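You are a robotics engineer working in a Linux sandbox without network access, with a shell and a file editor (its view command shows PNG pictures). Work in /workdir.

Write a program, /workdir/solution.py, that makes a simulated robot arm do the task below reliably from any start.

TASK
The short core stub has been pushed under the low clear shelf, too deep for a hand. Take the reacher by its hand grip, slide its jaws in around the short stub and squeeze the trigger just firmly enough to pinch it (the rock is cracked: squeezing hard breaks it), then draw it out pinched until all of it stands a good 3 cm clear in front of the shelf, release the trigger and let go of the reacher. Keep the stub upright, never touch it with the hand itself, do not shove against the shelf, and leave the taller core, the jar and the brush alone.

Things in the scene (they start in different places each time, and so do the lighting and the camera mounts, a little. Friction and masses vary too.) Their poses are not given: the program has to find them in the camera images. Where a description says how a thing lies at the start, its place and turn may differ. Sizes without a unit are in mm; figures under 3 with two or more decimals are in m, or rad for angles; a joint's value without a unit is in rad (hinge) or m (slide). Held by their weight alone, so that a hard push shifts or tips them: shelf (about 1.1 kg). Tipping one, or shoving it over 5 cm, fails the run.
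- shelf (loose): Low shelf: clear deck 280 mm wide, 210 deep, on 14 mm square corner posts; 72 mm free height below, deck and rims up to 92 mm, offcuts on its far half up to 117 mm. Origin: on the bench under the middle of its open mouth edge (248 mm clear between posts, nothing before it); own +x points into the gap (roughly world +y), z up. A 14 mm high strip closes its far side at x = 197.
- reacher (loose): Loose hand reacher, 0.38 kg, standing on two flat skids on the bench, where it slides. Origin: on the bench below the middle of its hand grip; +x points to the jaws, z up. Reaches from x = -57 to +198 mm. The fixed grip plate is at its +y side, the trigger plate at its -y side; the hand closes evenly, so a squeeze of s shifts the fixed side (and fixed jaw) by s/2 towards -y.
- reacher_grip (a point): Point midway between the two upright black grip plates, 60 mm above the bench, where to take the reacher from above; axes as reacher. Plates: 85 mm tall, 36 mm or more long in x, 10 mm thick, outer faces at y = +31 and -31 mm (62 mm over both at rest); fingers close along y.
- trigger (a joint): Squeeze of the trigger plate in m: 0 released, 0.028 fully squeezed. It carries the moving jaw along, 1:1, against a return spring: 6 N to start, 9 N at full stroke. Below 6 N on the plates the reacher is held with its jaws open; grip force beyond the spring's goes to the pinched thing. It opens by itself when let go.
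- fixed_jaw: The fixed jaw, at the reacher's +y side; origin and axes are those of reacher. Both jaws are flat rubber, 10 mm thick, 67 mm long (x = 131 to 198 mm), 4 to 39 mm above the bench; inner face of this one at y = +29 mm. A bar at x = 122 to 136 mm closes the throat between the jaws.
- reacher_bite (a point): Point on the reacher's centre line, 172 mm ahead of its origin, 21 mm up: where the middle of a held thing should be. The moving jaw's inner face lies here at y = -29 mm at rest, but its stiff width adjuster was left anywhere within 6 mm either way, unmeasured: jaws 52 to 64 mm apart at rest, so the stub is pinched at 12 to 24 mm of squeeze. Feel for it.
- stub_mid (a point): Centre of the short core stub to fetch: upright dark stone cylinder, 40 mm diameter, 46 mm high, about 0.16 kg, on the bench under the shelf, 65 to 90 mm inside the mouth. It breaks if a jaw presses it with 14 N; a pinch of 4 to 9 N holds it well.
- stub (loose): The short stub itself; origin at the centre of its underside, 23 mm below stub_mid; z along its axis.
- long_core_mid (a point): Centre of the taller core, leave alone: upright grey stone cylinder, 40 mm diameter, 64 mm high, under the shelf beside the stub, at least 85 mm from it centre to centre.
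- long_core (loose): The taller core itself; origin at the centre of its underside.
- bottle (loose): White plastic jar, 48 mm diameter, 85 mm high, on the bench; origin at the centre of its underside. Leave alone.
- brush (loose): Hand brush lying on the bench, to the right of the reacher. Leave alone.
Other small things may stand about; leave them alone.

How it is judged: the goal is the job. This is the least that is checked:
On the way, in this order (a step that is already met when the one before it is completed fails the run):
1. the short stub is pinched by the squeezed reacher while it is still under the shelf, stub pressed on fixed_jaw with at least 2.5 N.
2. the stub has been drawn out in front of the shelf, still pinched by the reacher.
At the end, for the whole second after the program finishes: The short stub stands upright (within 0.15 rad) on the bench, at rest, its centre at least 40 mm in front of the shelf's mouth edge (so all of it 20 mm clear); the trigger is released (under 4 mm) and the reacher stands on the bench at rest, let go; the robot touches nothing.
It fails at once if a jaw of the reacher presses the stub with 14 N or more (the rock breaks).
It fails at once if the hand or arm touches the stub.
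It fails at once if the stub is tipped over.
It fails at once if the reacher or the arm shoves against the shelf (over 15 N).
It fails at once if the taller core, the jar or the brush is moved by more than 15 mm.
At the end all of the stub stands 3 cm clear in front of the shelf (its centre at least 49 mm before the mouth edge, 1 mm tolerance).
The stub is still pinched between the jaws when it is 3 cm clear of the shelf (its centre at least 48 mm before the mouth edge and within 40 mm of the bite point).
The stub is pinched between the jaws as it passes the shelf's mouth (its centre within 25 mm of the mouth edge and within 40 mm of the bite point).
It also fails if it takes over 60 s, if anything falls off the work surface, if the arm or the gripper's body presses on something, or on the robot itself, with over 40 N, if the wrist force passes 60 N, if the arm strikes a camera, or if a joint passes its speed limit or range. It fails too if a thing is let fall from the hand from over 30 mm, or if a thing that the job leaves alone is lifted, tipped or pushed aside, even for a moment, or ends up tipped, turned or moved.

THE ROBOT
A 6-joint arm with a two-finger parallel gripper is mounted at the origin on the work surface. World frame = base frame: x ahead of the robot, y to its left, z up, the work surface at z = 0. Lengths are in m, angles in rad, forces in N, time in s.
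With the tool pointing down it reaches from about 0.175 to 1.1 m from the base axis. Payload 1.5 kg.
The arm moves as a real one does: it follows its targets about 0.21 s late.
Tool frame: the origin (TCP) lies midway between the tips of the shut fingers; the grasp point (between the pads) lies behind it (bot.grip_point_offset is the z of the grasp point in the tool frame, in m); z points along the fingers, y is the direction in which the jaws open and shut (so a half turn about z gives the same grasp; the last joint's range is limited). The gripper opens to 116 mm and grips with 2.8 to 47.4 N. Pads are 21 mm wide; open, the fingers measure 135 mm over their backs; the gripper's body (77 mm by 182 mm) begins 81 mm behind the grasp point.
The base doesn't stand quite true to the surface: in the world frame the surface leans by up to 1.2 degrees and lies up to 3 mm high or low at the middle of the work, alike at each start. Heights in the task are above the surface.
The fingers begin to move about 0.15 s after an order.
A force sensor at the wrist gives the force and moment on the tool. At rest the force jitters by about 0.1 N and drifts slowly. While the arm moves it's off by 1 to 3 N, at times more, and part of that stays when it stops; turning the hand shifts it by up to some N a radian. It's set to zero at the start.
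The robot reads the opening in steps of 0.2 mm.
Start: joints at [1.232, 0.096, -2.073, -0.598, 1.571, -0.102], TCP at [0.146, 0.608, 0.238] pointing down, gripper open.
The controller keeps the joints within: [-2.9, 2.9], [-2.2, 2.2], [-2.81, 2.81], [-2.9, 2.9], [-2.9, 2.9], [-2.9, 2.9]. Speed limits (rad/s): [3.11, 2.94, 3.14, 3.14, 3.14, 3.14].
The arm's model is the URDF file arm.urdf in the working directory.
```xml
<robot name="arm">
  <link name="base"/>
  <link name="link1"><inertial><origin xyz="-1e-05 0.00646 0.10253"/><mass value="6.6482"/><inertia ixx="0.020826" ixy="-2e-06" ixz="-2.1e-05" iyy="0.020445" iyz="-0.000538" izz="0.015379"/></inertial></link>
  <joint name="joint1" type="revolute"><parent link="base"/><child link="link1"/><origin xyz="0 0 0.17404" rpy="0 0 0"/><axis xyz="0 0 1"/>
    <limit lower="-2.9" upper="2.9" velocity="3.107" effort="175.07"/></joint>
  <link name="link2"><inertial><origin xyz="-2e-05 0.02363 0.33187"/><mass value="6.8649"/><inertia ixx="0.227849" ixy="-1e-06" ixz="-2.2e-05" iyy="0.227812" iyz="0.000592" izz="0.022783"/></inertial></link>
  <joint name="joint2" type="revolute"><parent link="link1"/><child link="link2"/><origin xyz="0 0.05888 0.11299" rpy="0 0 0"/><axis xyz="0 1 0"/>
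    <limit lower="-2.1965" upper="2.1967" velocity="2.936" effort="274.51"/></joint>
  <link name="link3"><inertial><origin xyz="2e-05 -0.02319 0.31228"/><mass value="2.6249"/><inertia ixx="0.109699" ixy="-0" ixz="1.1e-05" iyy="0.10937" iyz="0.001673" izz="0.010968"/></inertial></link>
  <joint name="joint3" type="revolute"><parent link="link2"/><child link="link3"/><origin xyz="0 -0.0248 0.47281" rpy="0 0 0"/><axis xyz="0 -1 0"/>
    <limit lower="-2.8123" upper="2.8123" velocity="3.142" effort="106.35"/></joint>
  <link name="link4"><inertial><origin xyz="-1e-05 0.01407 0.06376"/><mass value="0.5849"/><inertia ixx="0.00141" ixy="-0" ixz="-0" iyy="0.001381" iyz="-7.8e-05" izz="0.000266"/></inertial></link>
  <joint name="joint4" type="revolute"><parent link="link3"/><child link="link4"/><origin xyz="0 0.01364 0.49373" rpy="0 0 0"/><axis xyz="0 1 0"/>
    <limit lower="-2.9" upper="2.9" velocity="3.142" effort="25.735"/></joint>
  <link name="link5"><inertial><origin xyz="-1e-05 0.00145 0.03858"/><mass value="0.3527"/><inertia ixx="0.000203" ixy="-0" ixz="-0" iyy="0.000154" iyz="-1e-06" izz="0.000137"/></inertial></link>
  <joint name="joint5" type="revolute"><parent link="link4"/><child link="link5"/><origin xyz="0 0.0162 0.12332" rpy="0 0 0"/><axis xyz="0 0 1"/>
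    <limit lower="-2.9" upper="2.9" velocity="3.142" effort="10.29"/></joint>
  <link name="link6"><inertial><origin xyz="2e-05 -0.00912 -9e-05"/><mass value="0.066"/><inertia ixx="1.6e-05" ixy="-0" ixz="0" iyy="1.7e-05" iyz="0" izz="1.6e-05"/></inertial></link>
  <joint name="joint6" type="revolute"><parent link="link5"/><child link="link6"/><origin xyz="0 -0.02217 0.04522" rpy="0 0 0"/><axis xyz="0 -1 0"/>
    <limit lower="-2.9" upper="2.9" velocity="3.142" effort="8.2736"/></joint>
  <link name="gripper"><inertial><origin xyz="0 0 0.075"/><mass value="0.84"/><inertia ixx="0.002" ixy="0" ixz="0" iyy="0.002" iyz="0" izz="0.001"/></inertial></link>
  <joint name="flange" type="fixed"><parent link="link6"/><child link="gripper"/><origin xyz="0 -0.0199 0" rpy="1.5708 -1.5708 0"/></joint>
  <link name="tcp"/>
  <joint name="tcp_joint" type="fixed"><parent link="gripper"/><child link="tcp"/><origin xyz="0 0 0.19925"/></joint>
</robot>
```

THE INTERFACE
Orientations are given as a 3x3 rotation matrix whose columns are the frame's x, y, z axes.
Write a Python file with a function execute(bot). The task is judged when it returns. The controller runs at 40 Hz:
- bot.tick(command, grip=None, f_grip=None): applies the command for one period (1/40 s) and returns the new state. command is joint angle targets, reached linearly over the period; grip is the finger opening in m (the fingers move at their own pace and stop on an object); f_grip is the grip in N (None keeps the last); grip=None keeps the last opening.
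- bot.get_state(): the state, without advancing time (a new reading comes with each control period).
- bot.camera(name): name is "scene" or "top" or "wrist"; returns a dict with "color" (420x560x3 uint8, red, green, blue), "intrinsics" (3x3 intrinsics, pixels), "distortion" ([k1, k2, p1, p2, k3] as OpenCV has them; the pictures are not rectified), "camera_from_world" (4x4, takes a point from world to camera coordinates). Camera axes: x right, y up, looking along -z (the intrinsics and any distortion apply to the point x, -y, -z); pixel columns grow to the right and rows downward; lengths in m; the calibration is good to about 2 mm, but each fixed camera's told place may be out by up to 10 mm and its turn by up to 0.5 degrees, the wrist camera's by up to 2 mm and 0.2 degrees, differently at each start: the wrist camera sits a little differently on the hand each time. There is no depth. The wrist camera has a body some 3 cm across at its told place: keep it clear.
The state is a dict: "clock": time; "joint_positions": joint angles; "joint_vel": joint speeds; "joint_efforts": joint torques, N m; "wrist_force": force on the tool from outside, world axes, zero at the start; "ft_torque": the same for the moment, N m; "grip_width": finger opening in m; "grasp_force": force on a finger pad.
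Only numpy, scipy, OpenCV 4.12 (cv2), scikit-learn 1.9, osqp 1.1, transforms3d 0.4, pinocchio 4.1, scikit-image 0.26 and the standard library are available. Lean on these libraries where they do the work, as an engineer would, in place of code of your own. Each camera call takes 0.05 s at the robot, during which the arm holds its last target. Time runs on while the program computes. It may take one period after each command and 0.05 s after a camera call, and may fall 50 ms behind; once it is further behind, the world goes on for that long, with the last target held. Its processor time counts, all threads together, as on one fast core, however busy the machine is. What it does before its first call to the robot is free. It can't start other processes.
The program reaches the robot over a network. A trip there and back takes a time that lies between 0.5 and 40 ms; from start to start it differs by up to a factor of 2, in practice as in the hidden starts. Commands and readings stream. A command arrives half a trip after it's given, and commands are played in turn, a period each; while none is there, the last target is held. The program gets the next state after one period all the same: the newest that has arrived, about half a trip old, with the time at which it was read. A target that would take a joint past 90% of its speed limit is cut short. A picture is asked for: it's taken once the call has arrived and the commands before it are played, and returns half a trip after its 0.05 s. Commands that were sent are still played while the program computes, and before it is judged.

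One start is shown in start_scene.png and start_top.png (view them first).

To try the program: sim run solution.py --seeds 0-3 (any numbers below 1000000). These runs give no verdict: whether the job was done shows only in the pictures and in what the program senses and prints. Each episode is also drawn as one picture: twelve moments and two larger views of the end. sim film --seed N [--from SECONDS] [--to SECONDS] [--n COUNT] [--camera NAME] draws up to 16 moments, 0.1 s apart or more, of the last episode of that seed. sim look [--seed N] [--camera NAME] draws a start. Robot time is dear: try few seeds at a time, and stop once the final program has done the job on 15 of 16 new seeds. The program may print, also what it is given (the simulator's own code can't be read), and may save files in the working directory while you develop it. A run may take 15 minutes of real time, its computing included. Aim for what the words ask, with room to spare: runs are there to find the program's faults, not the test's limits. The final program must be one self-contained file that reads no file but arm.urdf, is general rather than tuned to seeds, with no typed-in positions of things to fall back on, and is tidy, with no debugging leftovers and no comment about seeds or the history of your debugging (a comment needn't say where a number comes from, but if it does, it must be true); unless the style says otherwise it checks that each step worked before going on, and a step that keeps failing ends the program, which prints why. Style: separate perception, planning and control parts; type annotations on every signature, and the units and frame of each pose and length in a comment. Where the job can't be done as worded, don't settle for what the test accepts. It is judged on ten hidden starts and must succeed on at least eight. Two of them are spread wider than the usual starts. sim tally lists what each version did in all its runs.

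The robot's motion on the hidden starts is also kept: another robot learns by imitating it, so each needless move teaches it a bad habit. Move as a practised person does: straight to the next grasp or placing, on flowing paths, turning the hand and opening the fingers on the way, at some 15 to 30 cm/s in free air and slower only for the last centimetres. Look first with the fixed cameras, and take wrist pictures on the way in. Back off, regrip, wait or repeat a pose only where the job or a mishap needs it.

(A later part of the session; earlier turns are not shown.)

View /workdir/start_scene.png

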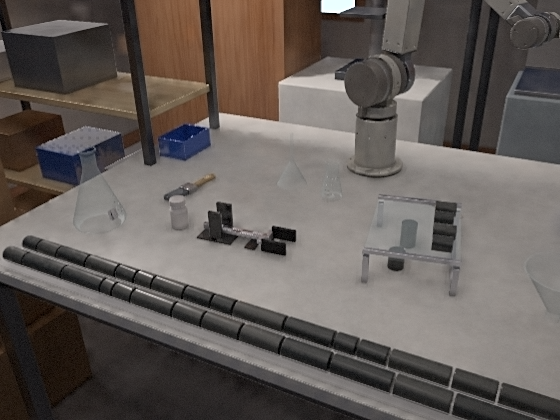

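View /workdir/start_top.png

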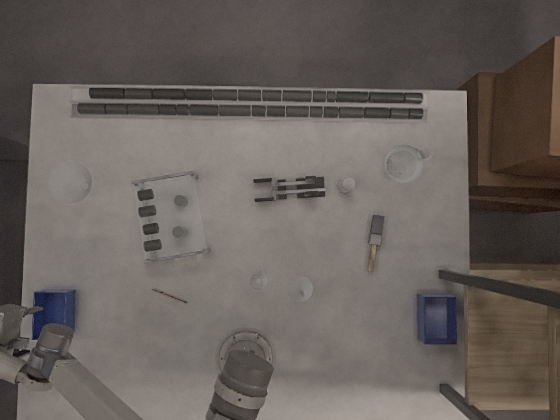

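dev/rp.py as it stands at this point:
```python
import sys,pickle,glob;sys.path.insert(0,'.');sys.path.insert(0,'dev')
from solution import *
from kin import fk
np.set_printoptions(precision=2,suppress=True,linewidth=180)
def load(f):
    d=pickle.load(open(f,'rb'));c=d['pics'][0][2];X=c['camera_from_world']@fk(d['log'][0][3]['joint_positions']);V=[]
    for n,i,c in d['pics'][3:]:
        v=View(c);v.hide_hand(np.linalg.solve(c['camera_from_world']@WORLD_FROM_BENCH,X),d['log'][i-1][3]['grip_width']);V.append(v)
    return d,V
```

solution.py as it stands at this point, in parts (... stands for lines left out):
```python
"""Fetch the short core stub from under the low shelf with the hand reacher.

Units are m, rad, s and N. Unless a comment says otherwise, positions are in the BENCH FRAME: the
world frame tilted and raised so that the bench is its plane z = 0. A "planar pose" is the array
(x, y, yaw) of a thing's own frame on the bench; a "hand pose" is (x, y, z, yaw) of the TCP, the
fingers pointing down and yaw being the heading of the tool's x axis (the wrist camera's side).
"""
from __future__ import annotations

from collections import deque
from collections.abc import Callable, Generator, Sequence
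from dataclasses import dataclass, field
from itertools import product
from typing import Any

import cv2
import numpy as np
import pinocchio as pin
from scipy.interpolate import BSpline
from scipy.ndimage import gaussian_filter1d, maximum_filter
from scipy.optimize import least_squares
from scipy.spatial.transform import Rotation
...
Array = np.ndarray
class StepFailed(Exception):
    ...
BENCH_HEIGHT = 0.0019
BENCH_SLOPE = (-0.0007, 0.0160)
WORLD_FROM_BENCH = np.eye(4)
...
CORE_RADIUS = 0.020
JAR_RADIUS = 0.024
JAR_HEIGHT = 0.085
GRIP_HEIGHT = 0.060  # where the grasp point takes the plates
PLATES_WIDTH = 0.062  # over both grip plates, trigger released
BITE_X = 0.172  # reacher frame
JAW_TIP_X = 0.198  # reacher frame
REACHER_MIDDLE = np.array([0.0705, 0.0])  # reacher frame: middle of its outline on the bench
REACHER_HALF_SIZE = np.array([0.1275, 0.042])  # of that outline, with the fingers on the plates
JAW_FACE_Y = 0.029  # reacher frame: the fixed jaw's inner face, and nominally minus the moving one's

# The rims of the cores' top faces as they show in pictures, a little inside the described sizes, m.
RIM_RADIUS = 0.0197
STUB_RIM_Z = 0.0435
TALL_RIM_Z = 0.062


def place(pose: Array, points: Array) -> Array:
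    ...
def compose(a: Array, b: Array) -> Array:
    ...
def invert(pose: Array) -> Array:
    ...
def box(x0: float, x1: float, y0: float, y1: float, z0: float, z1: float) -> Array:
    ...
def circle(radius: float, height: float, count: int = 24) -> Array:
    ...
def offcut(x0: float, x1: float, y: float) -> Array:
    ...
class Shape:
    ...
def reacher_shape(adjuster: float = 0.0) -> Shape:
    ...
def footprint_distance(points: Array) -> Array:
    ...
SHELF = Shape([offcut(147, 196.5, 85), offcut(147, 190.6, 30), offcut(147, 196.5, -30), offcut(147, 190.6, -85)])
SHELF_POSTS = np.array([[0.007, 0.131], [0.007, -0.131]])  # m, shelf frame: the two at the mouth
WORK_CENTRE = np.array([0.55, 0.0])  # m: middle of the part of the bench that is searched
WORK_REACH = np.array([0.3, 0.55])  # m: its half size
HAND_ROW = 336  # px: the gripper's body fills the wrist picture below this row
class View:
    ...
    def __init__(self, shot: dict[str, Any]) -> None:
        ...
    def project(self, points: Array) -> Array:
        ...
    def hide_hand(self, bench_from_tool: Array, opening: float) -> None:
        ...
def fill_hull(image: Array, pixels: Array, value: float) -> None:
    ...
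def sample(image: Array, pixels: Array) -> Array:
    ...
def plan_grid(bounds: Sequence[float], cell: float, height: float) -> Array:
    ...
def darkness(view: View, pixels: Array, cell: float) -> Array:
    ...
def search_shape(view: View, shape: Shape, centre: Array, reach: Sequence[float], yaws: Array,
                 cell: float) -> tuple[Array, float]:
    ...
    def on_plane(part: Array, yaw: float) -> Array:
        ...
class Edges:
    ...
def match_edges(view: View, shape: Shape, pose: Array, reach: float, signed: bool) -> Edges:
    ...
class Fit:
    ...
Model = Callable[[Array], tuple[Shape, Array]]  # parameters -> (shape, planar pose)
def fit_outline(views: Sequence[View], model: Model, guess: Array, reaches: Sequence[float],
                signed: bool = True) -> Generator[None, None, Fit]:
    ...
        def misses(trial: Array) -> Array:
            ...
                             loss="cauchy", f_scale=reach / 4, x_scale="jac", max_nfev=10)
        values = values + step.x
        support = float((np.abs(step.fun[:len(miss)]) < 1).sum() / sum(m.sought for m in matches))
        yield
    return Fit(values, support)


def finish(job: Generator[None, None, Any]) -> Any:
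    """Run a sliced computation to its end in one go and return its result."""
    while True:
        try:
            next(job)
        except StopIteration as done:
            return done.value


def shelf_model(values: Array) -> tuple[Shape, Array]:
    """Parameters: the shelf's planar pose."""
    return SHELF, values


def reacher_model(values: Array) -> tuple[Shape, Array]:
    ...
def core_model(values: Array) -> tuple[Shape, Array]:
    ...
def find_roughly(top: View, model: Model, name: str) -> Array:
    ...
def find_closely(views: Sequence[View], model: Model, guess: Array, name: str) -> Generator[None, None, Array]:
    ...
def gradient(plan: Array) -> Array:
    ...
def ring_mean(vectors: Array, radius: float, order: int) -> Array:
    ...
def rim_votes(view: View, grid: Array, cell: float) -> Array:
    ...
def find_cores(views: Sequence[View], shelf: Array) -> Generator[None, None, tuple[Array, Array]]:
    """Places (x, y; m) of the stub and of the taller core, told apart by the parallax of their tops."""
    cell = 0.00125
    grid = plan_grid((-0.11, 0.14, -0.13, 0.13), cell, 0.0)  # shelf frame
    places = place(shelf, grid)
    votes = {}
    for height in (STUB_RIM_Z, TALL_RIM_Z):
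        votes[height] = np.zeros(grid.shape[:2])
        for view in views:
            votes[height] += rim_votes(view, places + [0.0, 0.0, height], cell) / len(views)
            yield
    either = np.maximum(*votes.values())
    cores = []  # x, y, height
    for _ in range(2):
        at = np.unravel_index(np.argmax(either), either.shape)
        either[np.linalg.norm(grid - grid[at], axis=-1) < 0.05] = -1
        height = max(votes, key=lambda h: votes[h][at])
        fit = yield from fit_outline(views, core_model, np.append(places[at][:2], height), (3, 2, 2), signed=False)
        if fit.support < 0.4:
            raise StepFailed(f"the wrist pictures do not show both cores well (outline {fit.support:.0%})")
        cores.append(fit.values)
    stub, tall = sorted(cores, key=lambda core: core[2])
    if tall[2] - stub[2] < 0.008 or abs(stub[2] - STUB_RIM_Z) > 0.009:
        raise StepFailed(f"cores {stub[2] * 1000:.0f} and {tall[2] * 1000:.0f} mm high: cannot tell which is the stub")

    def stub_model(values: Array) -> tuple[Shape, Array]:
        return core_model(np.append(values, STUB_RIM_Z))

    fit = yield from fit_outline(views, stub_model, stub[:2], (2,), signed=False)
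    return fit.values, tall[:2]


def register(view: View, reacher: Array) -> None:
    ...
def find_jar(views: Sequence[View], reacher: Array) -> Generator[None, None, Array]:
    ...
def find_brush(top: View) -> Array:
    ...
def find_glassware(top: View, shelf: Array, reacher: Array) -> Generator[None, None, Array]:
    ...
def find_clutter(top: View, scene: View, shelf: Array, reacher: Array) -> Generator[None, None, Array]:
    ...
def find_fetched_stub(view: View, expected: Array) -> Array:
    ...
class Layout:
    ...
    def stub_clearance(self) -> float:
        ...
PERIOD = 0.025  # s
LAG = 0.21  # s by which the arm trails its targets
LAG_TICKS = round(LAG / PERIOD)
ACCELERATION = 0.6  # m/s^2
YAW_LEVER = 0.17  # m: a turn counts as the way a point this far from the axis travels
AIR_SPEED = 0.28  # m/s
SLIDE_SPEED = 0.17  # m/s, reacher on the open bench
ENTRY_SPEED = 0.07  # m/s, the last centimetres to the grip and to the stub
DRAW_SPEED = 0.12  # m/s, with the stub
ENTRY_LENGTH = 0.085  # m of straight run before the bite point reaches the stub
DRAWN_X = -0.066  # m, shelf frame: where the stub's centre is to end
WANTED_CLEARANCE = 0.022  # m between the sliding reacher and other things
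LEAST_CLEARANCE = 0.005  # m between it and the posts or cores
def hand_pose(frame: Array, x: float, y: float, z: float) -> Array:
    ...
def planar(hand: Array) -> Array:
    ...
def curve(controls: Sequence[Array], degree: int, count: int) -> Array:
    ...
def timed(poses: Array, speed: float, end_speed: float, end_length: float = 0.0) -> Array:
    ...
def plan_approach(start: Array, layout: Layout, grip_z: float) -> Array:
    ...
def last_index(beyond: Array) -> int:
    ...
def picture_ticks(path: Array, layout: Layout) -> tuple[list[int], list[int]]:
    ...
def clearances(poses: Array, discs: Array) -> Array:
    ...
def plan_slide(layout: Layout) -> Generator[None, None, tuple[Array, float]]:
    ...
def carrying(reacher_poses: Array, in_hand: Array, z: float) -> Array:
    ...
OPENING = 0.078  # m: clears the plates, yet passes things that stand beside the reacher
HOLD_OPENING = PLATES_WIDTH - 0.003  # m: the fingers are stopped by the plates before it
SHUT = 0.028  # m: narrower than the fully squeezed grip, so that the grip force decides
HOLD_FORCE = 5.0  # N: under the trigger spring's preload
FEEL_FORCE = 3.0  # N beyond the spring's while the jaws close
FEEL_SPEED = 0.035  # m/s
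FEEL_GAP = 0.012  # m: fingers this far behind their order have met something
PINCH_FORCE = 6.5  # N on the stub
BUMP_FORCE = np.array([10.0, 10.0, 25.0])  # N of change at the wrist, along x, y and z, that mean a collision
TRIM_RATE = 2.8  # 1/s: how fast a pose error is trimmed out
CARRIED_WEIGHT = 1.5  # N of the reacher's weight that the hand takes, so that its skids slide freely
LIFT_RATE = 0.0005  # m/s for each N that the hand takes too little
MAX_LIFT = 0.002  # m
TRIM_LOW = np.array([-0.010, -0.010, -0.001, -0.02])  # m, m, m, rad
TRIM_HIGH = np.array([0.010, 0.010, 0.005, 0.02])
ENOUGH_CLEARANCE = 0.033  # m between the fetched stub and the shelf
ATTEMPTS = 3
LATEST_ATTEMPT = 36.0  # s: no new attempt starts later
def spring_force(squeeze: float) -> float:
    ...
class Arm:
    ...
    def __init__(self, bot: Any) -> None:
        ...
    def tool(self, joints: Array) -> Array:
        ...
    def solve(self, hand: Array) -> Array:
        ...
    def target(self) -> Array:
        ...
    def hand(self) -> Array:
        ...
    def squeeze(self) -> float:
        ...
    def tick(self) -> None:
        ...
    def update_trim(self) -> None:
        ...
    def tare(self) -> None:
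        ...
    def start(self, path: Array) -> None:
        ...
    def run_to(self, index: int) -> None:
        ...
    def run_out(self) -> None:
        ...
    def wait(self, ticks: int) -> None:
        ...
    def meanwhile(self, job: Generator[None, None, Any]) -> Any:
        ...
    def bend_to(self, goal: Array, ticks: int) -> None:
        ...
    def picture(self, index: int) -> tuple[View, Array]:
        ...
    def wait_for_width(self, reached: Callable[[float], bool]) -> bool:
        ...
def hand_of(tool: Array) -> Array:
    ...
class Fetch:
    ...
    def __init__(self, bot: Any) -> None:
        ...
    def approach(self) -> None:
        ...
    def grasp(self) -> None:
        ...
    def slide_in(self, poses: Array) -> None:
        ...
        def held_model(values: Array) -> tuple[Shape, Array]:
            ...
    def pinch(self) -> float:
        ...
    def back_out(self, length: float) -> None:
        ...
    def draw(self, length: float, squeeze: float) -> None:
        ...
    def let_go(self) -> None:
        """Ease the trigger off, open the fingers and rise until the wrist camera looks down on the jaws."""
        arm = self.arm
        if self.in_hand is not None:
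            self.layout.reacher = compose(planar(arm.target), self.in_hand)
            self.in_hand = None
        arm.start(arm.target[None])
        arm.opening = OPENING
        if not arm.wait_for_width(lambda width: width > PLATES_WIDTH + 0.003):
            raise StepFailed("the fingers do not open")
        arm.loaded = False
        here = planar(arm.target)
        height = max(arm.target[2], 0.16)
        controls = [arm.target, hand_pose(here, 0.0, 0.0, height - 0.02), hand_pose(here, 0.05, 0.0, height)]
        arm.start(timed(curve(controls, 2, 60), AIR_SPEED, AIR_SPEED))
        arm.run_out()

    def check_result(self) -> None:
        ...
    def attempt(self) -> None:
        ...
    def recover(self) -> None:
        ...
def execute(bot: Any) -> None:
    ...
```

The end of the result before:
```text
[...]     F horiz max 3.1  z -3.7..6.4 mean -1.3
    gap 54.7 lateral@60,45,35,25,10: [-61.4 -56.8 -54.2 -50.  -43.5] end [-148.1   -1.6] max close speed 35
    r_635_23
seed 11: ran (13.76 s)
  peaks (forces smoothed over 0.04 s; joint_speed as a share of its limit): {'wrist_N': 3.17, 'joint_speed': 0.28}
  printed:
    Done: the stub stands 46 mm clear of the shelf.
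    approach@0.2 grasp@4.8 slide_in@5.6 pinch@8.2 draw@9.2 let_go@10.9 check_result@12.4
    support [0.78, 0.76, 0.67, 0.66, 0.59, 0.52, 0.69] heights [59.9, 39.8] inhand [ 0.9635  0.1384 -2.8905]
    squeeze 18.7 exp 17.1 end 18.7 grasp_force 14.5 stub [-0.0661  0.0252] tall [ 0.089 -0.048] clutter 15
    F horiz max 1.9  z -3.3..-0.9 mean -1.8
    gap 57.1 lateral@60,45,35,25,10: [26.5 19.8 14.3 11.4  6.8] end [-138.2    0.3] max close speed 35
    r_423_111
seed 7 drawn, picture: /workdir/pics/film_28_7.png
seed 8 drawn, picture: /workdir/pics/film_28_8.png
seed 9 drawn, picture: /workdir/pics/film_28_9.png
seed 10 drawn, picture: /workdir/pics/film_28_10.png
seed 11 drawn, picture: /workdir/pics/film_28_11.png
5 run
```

```bash
cd /workdir; sim tally; cat > dev/a.py <<'E'
from rp import *
import time
ims=[]
for f in sorted(glob.glob('data/r_*')):
    d,V=load(f);L=d['layout'];cell=.00125
    grid=plan_grid((-0.11, 0.14, -0.13, 0.13), cell, 0.0);pl=place(L['shelf'],grid)
    vo=[sum(rim_votes(v,pl+[0,0,h],cell) for v in V[:3])/3 for h in (STUB_RIM_Z,TALL_RIM_Z)];e=np.maximum(*vo);o=[]
    for _ in range(3):
        at=np.unravel_index(e.argmax(),e.shape);o.append((vo[0][at],vo[1][at]));e[np.linalg.norm(grid-grid[at],axis=-1)<.05]=-1
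    ex=place(L['reacher'],np.array([.172,0]));fv=rim_votes(V[-1],plan_grid((ex[0]-.06,ex[0]+.06,ex[1]-.06,ex[1]+.06),cell,STUB_RIM_Z),cell).max()
    ev=dict(d['ev']);S=np.array([(l[3]['grip_width'],l[3]['grasp_force']) for l in d['log'][ev['pinch']:ev['draw']]]);m=(S[:,0]<.058)&(S[:,0]>S[-1,0]+.0015)
    c=np.array([l[3]['clock'] for l in d['log']]);g=np.diff(c);g[[i-1 for n,i,_ in d['pics'] if 0<i<=len(g)]]=0
    print(f,np.array(o).ravel(),'final %.2f'%fv,'closing excess %.2f'%np.mean(S[m,1]-[spring_force(.062-w) for w in S[m,0]]),'max gap %.3f'%g.max())
    ims.append(np.hstack([V[1].color[60:260,160:460,::-1],V[-1].color[0:200,200:360,::-1]]))
cv2.imwrite('pics/a.png',np.vstack([np.hstack((ims+[ims[0]*0]*3)[i:i+4]) for i in range(0,len(ims),4)]))
E
python3 dev/a.py
```

View /workdir/pics/a.png

```text
version 1, dev/cap.py: 2 runs, on seeds 0-1; peak wrist force 0 N, highest fall 0 mm, largest shift of a thing to be left alone 0 mm
version 2, dev/cap.py: 10 runs, on seeds 2-11; peak wrist force 0 N, highest fall 0 mm, largest shift of a thing to be left alone 0 mm
version 3, dev/survey.py: 1 runs, on seeds 0; peak wrist force 64 N, highest fall 0 mm, largest shift of a thing to be left alone 0 mm
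version 4, dev/survey.py: 1 runs, on seeds 0; peak wrist force 1 N, highest fall 0 mm, largest shift of a thing to be left alone 0 mm
version 5, dev/spy.py: 1 runs, on seeds 0; peak wrist force 11 N, highest fall 0 mm, largest shift of a thing to be left alone 0 mm
version 6, dev/spy.py: 3 runs, on seeds 0-2; peak wrist force 15 N, highest fall 0 mm, largest shift of a thing to be left alone 0 mm
version 7, dev/spy.py: 4 runs, on seeds 2-5; peak wrist force 13 N, highest fall 0 mm, largest shift of a thing to be left alone 0 mm
version 8, dev/fault.py: 1 runs, on seeds 6; peak wrist force 7 N, highest fall 0 mm, largest shift of a thing to be left alone 0 mm
version 9, dev/spy.py: 5 runs, on seeds 7-11; peak wrist force 8 N, highest fall 0 mm, largest shift of a thing to be left alone 0 mm
The program as it stands hasn't run.
data/r_423_111.pkl [0.33 0.82 0.78 0.42 0.21 0.04] final 0.57 closing excess 0.77 max gap 0.025
data/r_453_201.pkl [0.32 0.75 0.69 0.15 0.24 0.18] final 0.75 closing excess 0.79 max gap 0.025
data/r_464_188.pkl [0.81 0.33 0.39 0.76 0.41 0.23] final 0.66 closing excess 0.85 max gap 0.025
data/r_465_56.pkl [0.84 0.44 0.33 0.83 0.3  0.13] final 0.55 closing excess 0.74 max gap 0.025
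data/r_489_79.pkl [0.6  0.31 0.17 0.57 0.36 0.15] final 0.65 closing excess 0.84 max gap 0.025
data/r_526_128.pkl [0.85 0.26 0.43 0.76 0.19 0.04] final 0.61 closing excess 1.97 max gap 0.025
data/r_557_78.pkl [0.41 0.74 0.66 0.18 0.37 0.28] final 0.62 closing excess 0.77 max gap 0.025
data/r_564_140.pkl [0.5  0.89 0.7  0.19 0.19 0.06] final 0.64 closing excess 0.83 max gap 0.025
data/r_579_209.pkl [0.83 0.31 0.34 0.77 0.26 0.22] final 0.56 closing excess 0.56 max gap 0.025
data/r_598_154.pkl [0.79 0.35 0.31 0.68 0.27 0.16] final 0.64 closing excess 0.60 max gap 0.025
data/r_635_23.pkl [0.87 0.26 0.4  0.79 0.24 0.19] final 0.68 closing excess 0.75 max gap 0.025
```

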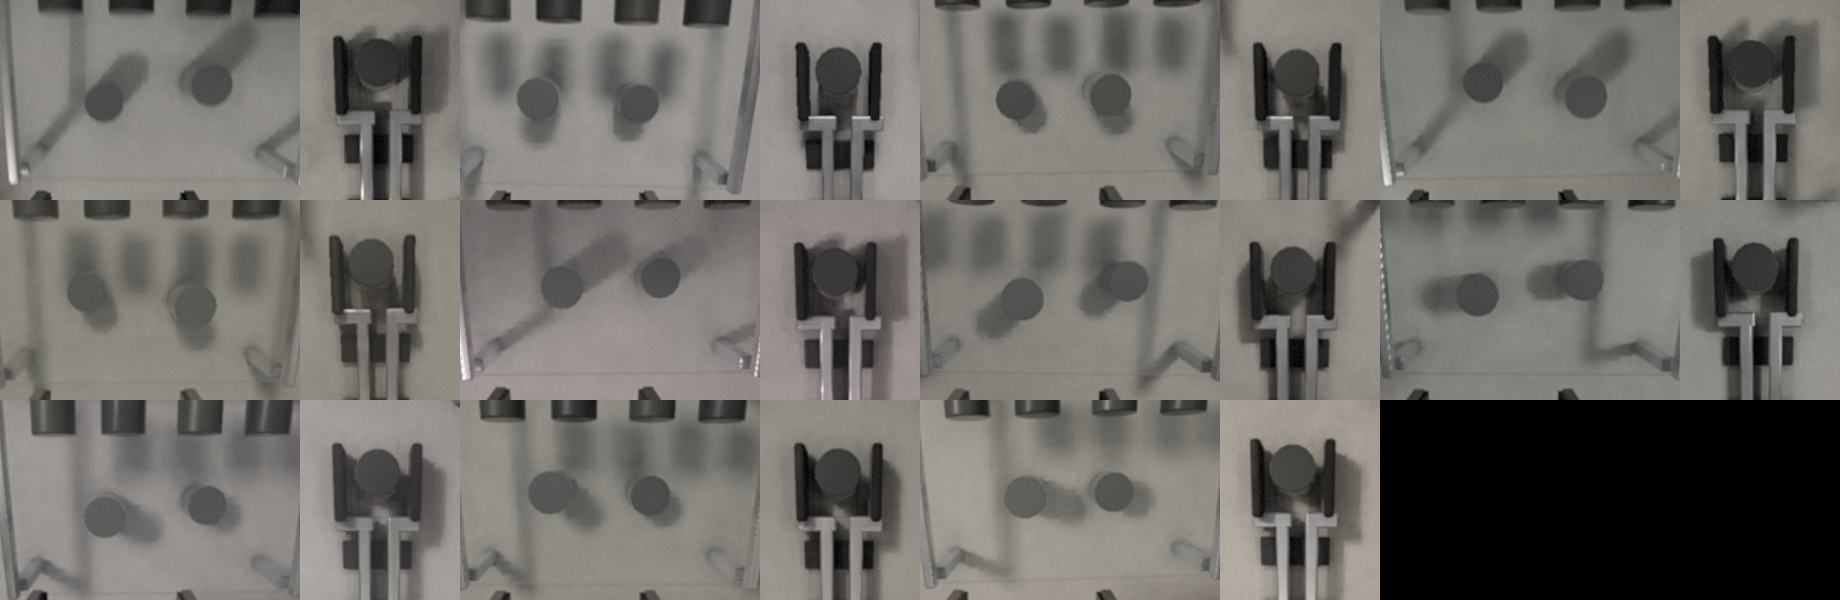

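```bash
cd /workdir; python3 - <<'E'
s=open('solution.py').read()
def rep(a,b,n=1):
    global s
    assert s.count(a)==n,(a,s.count(a))
    s=s.replace(a,b)
def between(a,b,new):
    global s
    i=s.index(a);j=s.index(b,i);old=s[i:j];s=s[:i]+new+s[j:];return old
open('dev/rp.py','a').write('\n'+between("def finish(","def shelf_model",""))
between("    for _ in range(2):\n        at = np.unravel","    stub, tall = sorted",'''    for _ in range(5):
        at = np.unravel_index(np.argmax(either), either.shape)
        height = max(votes, key=lambda h: votes[h][at])
        fit = yield from fit_outline(views, core_model, np.append(places[at][:2], height), (3, 2, 2), signed=False)
        is_core = fit.support > 0.4 and abs(fit.values[2] - height) < 0.012  # a round shadow fits far lower
        either[np.linalg.norm(grid - grid[at], axis=-1) < (0.05 if is_core else 0.015)] = -1
        if is_core:
            cores.append(fit.values)
        if len(cores) == 2:
            break
    else:
        raise StepFailed("the wrist pictures do not show both cores")
''')
old=between("REACHER_MIDDLE = ","JAW_FACE_Y = ","")
rep("# The rims of the cores'","# The rectangle that the reacher and the fingers on its plates cover on the bench; m, reacher frame.\nREACHER_MIDDLE = np.array([0.0705, 0.0])\nREACHER_HALF_SIZE = np.array([0.1275, 0.042])\n\n# The rims of the cores'")
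rep("Ease the trigger off, open the fingers and rise until","Open the fingers, which releases the trigger, and rise until")
rep('''(y, yaw)''' if 0 else "wrist camera's side).\n","""wrist camera's side).

Long computations are generators that yield between slices, so that the arm keeps moving meanwhile.
""")
open('solution.py','w').write(s)
E
cat > dev/a.py <<'E'
from rp import *
for f in sorted(glob.glob('data/r_*')):
    d,V=load(f);L=d['layout'];s,t=finish(find_cores(V[:3],L['shelf']));print(place(invert(L['shelf']),s)*1e3,(t-L['tall_core'])*1e3)
E
python3 dev/a.py && sim run solution.py --seeds 1000-1007
```

```text
[68.86 53.46] [0. 0.]
[ 77.04 -47.44] [ 0. -0.]
[68.03 46.95] [-0.  0.]
[88.36 47.44] [0. 0.]
[84.49 53.94] [0. 0.]
[ 89.13 -48.65] [ 0. -0.]
[ 85.92 -53.87] [0. 0.]
[ 87.26 -49.55] [0. 0.]
[ 82.5  -55.29] [-0.04  0.15]
[ 82.34 -44.17] [0.03 0.01]
[ 80.03 -43.68] [0. 0.]
seed 1000: ran (14.8 s)
  peaks (forces smoothed over 0.04 s; joint_speed as a share of its limit): {'wrist_N': 7.39, 'joint_speed': 0.2}
  printed:
    Done: the stub stands 48 mm clear of the shelf.
seed 1001: ran (14.66 s)
  peaks (forces smoothed over 0.04 s; joint_speed as a share of its limit): {'wrist_N': 6.42, 'joint_speed': 0.25}
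  printed:
    Done: the stub stands 46 mm clear of the shelf.
seed 1002: ran (14.86 s)
  peaks (forces smoothed over 0.04 s; joint_speed as a share of its limit): {'wrist_N': 7.49, 'joint_speed': 0.27}
  printed:
    Done: the stub stands 45 mm clear of the shelf.
seed 1003: ran (14.22 s)
  peaks (forces smoothed over 0.04 s; joint_speed as a share of its limit): {'wrist_N': 3.52, 'joint_speed': 0.26}
  printed:
    Done: the stub stands 48 mm clear of the shelf.
seed 1004: ran (13.93 s)
  peaks (forces smoothed over 0.04 s; joint_speed as a share of its limit): {'wrist_N': 3.66, 'joint_speed': 0.21}
  printed:
    Done: the stub stands 47 mm clear of the shelf.
seed 1005: ran (15.72 s, 0.05 s of it while the program computed)
  peaks (forces smoothed over 0.04 s; joint_speed as a share of its limit): {'wrist_N': 4.01, 'joint_speed': 0.21}
  printed:
    Done: the stub stands 45 mm clear of the shelf.
seed 1006: ran (14.12 s)
  peaks (forces smoothed over 0.04 s; joint_speed as a share of its limit): {'wrist_N': 6.72, 'joint_speed': 0.18}
  printed:
    Done: the stub stands 46 mm clear of the shelf.
seed 1007: ran (14.53 s, 0.05 s of it while the program computed)
  peaks (forces smoothed over 0.04 s; joint_speed as a share of its limit): {'wrist_N': 3.09, 'joint_speed': 0.26}
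  printed:
    Done: the stub stands 47 mm clear of the shelf.
seed 1000 drawn, picture: /workdir/pics/film_36_1000.png
seed 1001 drawn, picture: /workdir/pics/film_36_1001.png
seed 1002 drawn, picture: /workdir/pics/film_36_1002.png
seed 1003 drawn, picture: /workdir/pics/film_36_1003.png
seed 1004 drawn, picture: /workdir/pics/film_36_1004.png
seed 1005 drawn, picture: /workdir/pics/film_36_1005.png
seed 1006 drawn, picture: /workdir/pics/film_36_1006.png
seed 1007 drawn, picture: /workdir/pics/film_36_1007.png
8 run
```

```bash
cd /workdir; sim run solution.py --seeds 1008-1015 | grep -v drawn; sim tally | tail -2; python3 - <<'E'
import cv2,glob,numpy as np
ims=[]
for s in range(1000,1016):
    im=cv2.imread(glob.glob(f'pics/film_*_{s}.png')[0]);a=np.hstack([im[675:1000,220:380],im[800:1125,700:1060]]);cv2.putText(a,str(s),(165,20),0,.6,(0,255,255));ims.append(a)
cv2.imwrite('pics/a.png',np.vstack([np.hstack(ims[i:i+4]) for i in range(0,16,4)]))
E
```

View /workdir/pics/a.png

```text
seed 1008: ran (14.53 s)
  peaks (forces smoothed over 0.04 s; joint_speed as a share of its limit): {'wrist_N': 7.58, 'joint_speed': 0.26}
  printed:
    Done: the stub stands 47 mm clear of the shelf.
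seed 1009: ran (15.22 s)
  peaks (forces smoothed over 0.04 s; joint_speed as a share of its limit): {'wrist_N': 3.05, 'joint_speed': 0.2}
  printed:
    Done: the stub stands 48 mm clear of the shelf.
seed 1010: ran (14.91 s)
  peaks (forces smoothed over 0.04 s; joint_speed as a share of its limit): {'wrist_N': 3.27, 'joint_speed': 0.25}
  printed:
    Done: the stub stands 46 mm clear of the shelf.
seed 1011: ran (15.38 s)
  peaks (forces smoothed over 0.04 s; joint_speed as a share of its limit): {'wrist_N': 8.63, 'joint_speed': 0.27}
  printed:
    Done: the stub stands 47 mm clear of the shelf.
seed 1012: ran (14.11 s)
  peaks (forces smoothed over 0.04 s; joint_speed as a share of its limit): {'wrist_N': 11.2, 'joint_speed': 0.24}
  printed:
    Done: the stub stands 48 mm clear of the shelf.
seed 1013: ran (14.33 s)
  peaks (forces smoothed over 0.04 s; joint_speed as a share of its limit): {'wrist_N': 8.02, 'joint_speed': 0.21}
  printed:
    Done: the stub stands 47 mm clear of the shelf.
seed 1014: ran (14.77 s)
  peaks (forces smoothed over 0.04 s; joint_speed as a share of its limit): {'wrist_N': 3.41, 'joint_speed': 0.26}
  printed:
    Done: the stub stands 47 mm clear of the shelf.
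seed 1015: ran (14.47 s)
  peaks (forces smoothed over 0.04 s; joint_speed as a share of its limit): {'wrist_N': 17.67, 'joint_speed': 0.21}
  printed:
    Done: the stub stands 48 mm clear of the shelf.
8 run
version 9, dev/spy.py: 5 runs, on seeds 7-11; peak wrist force 8 N, highest fall 0 mm, largest shift of a thing to be left alone 0 mm
version 10, solution.py as it stands: 16 runs, on seeds 1000-1015; peak wrist force 18 N, highest fall 0 mm, largest shift of a thing to be left alone 0 mm
```

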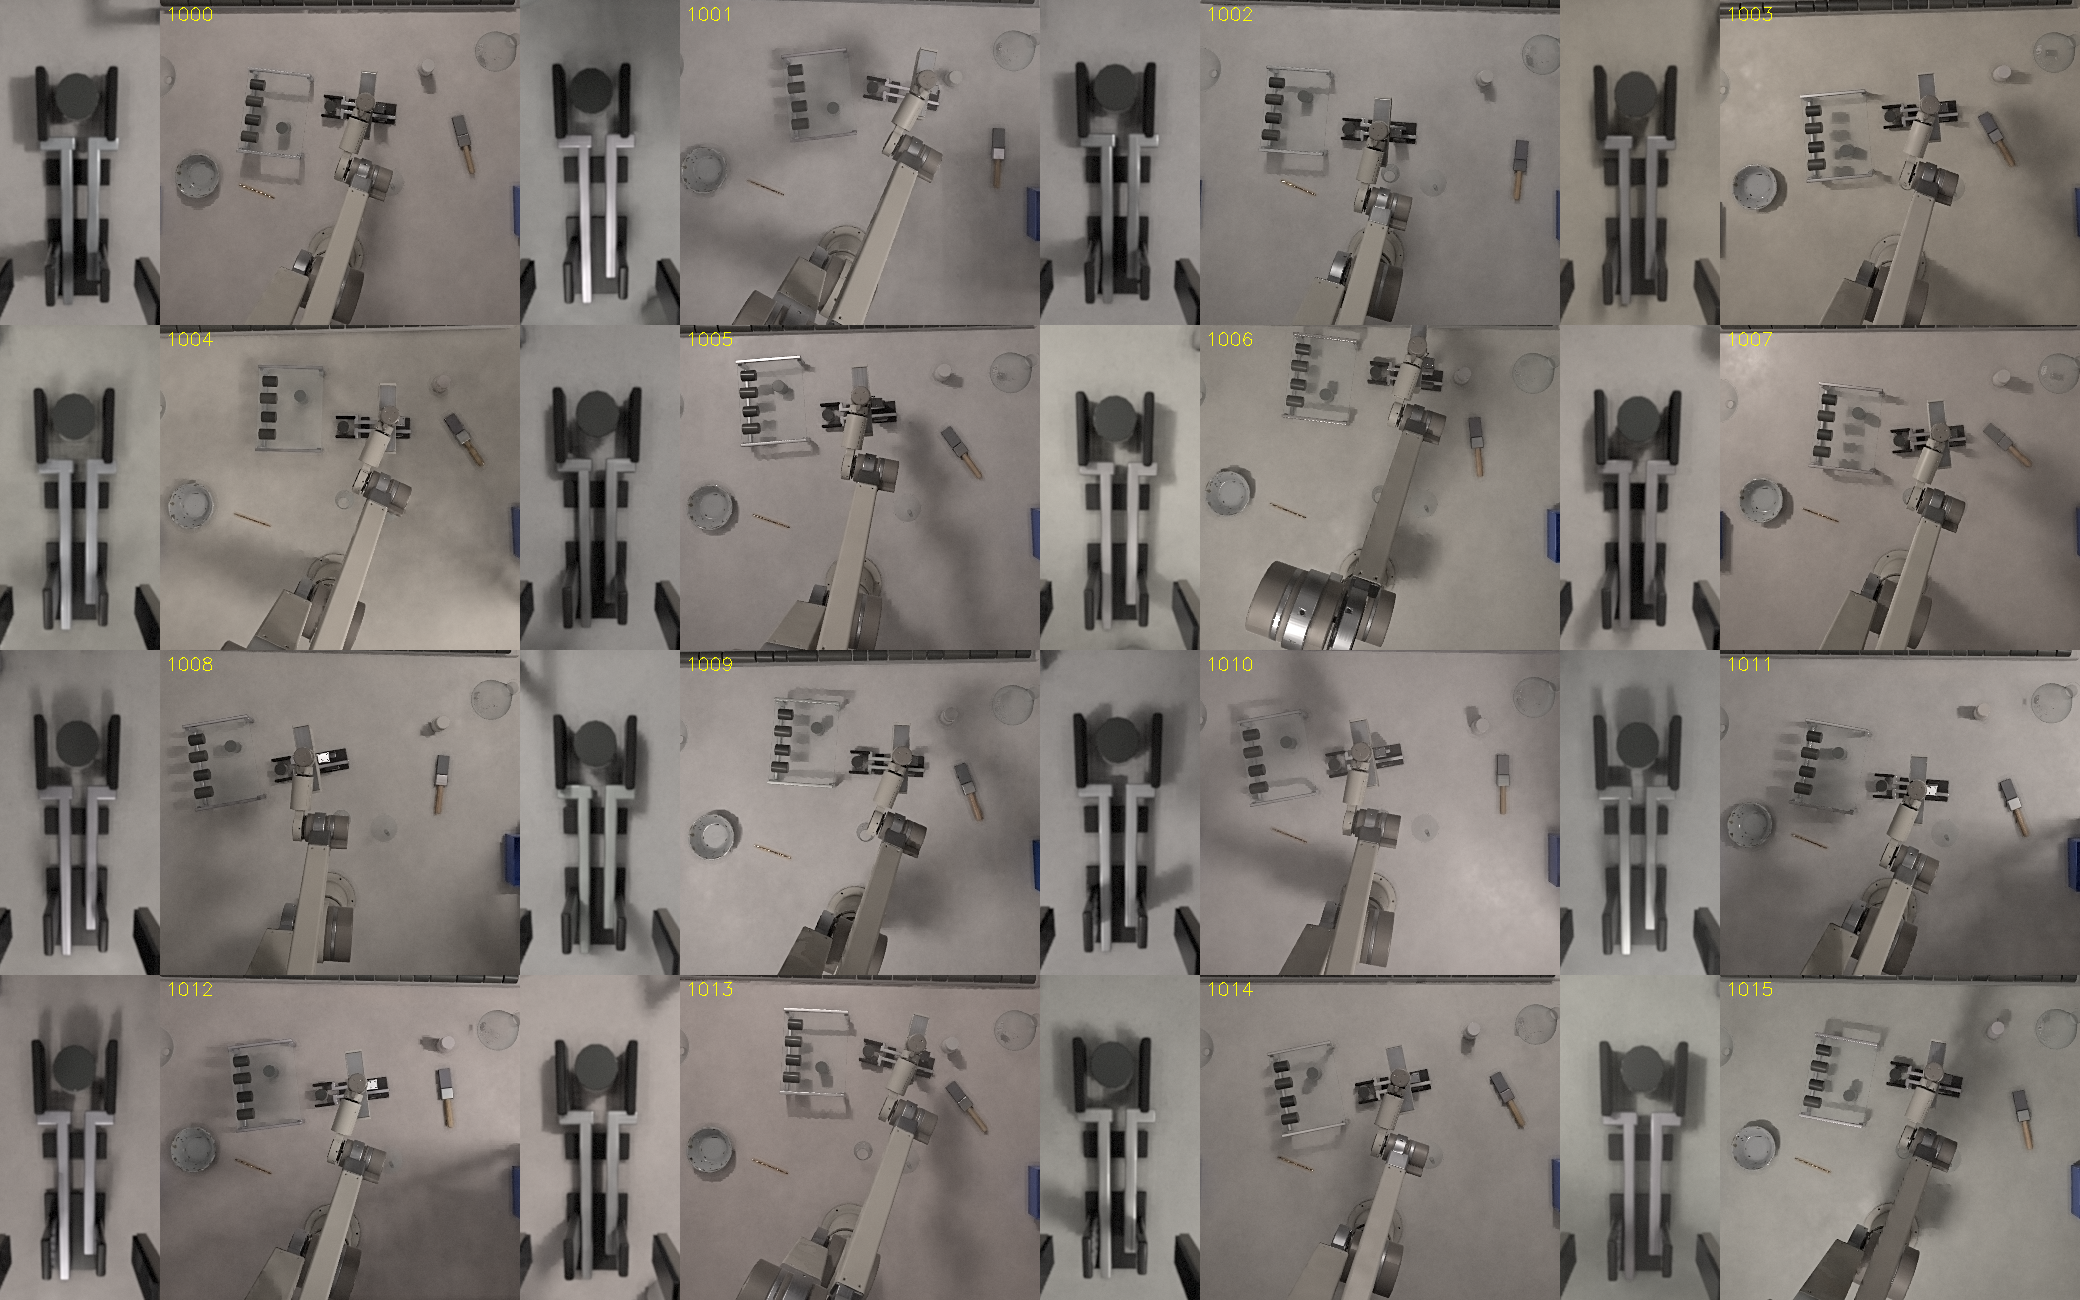

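```bash
cd /workdir; sim film --seed 1015 --from 5.5 --to 12.5 --n 16 --camera scene; python3 - <<'E'
import ast
t=ast.parse(open('solution.py').read())
print([f.name for f in ast.walk(t) if isinstance(f,ast.FunctionDef) and (f.returns is None or any(a.annotation is None and a.arg!='self' for a in f.args.args))])
E
grep -niE "seed|dbg|debug|pickle" solution.py; wc -l solution.py; ls -t pics | head -2
```

```text
picture: /workdir/pics/part_1_1015.png
[]
1042 solution.py
part_1_1015.png
a.png
```

View /workdir/pics/part_1_1015.png

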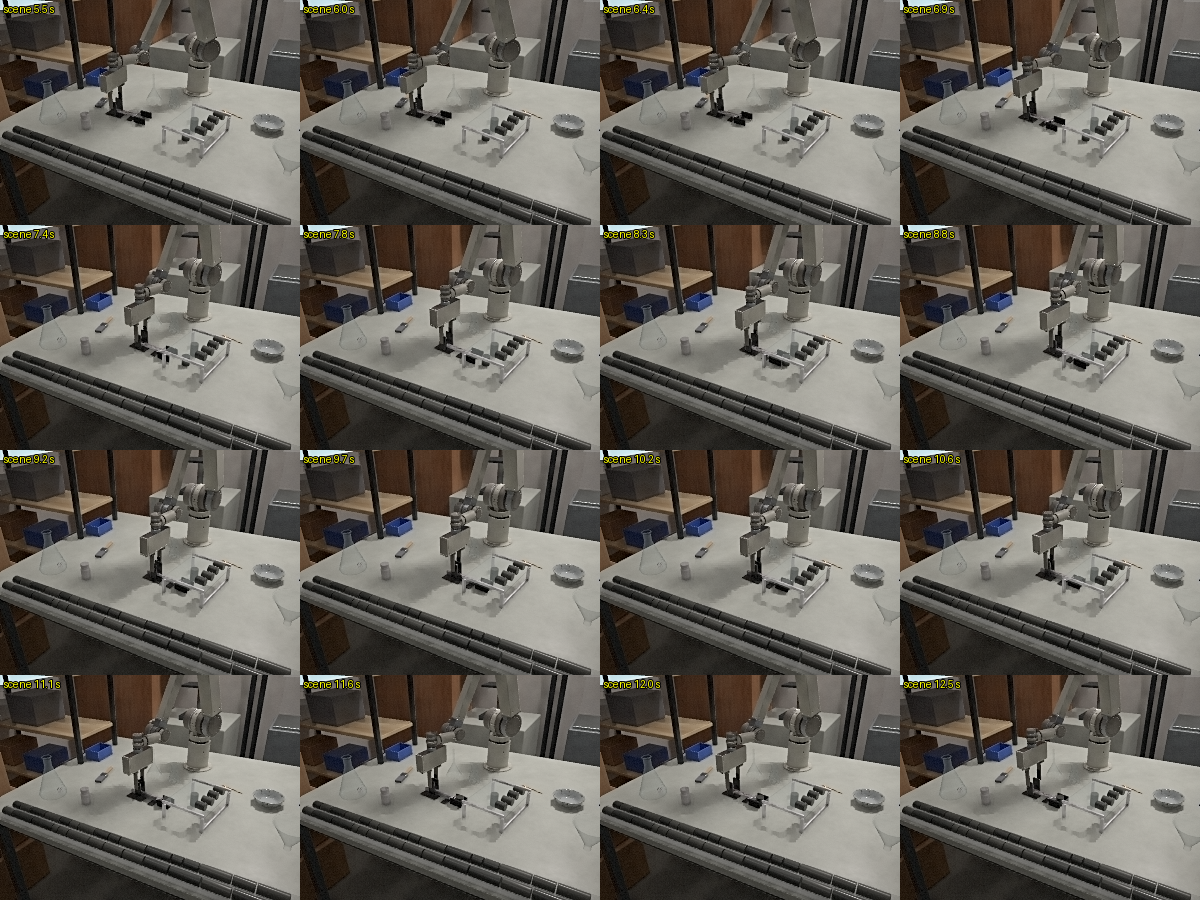

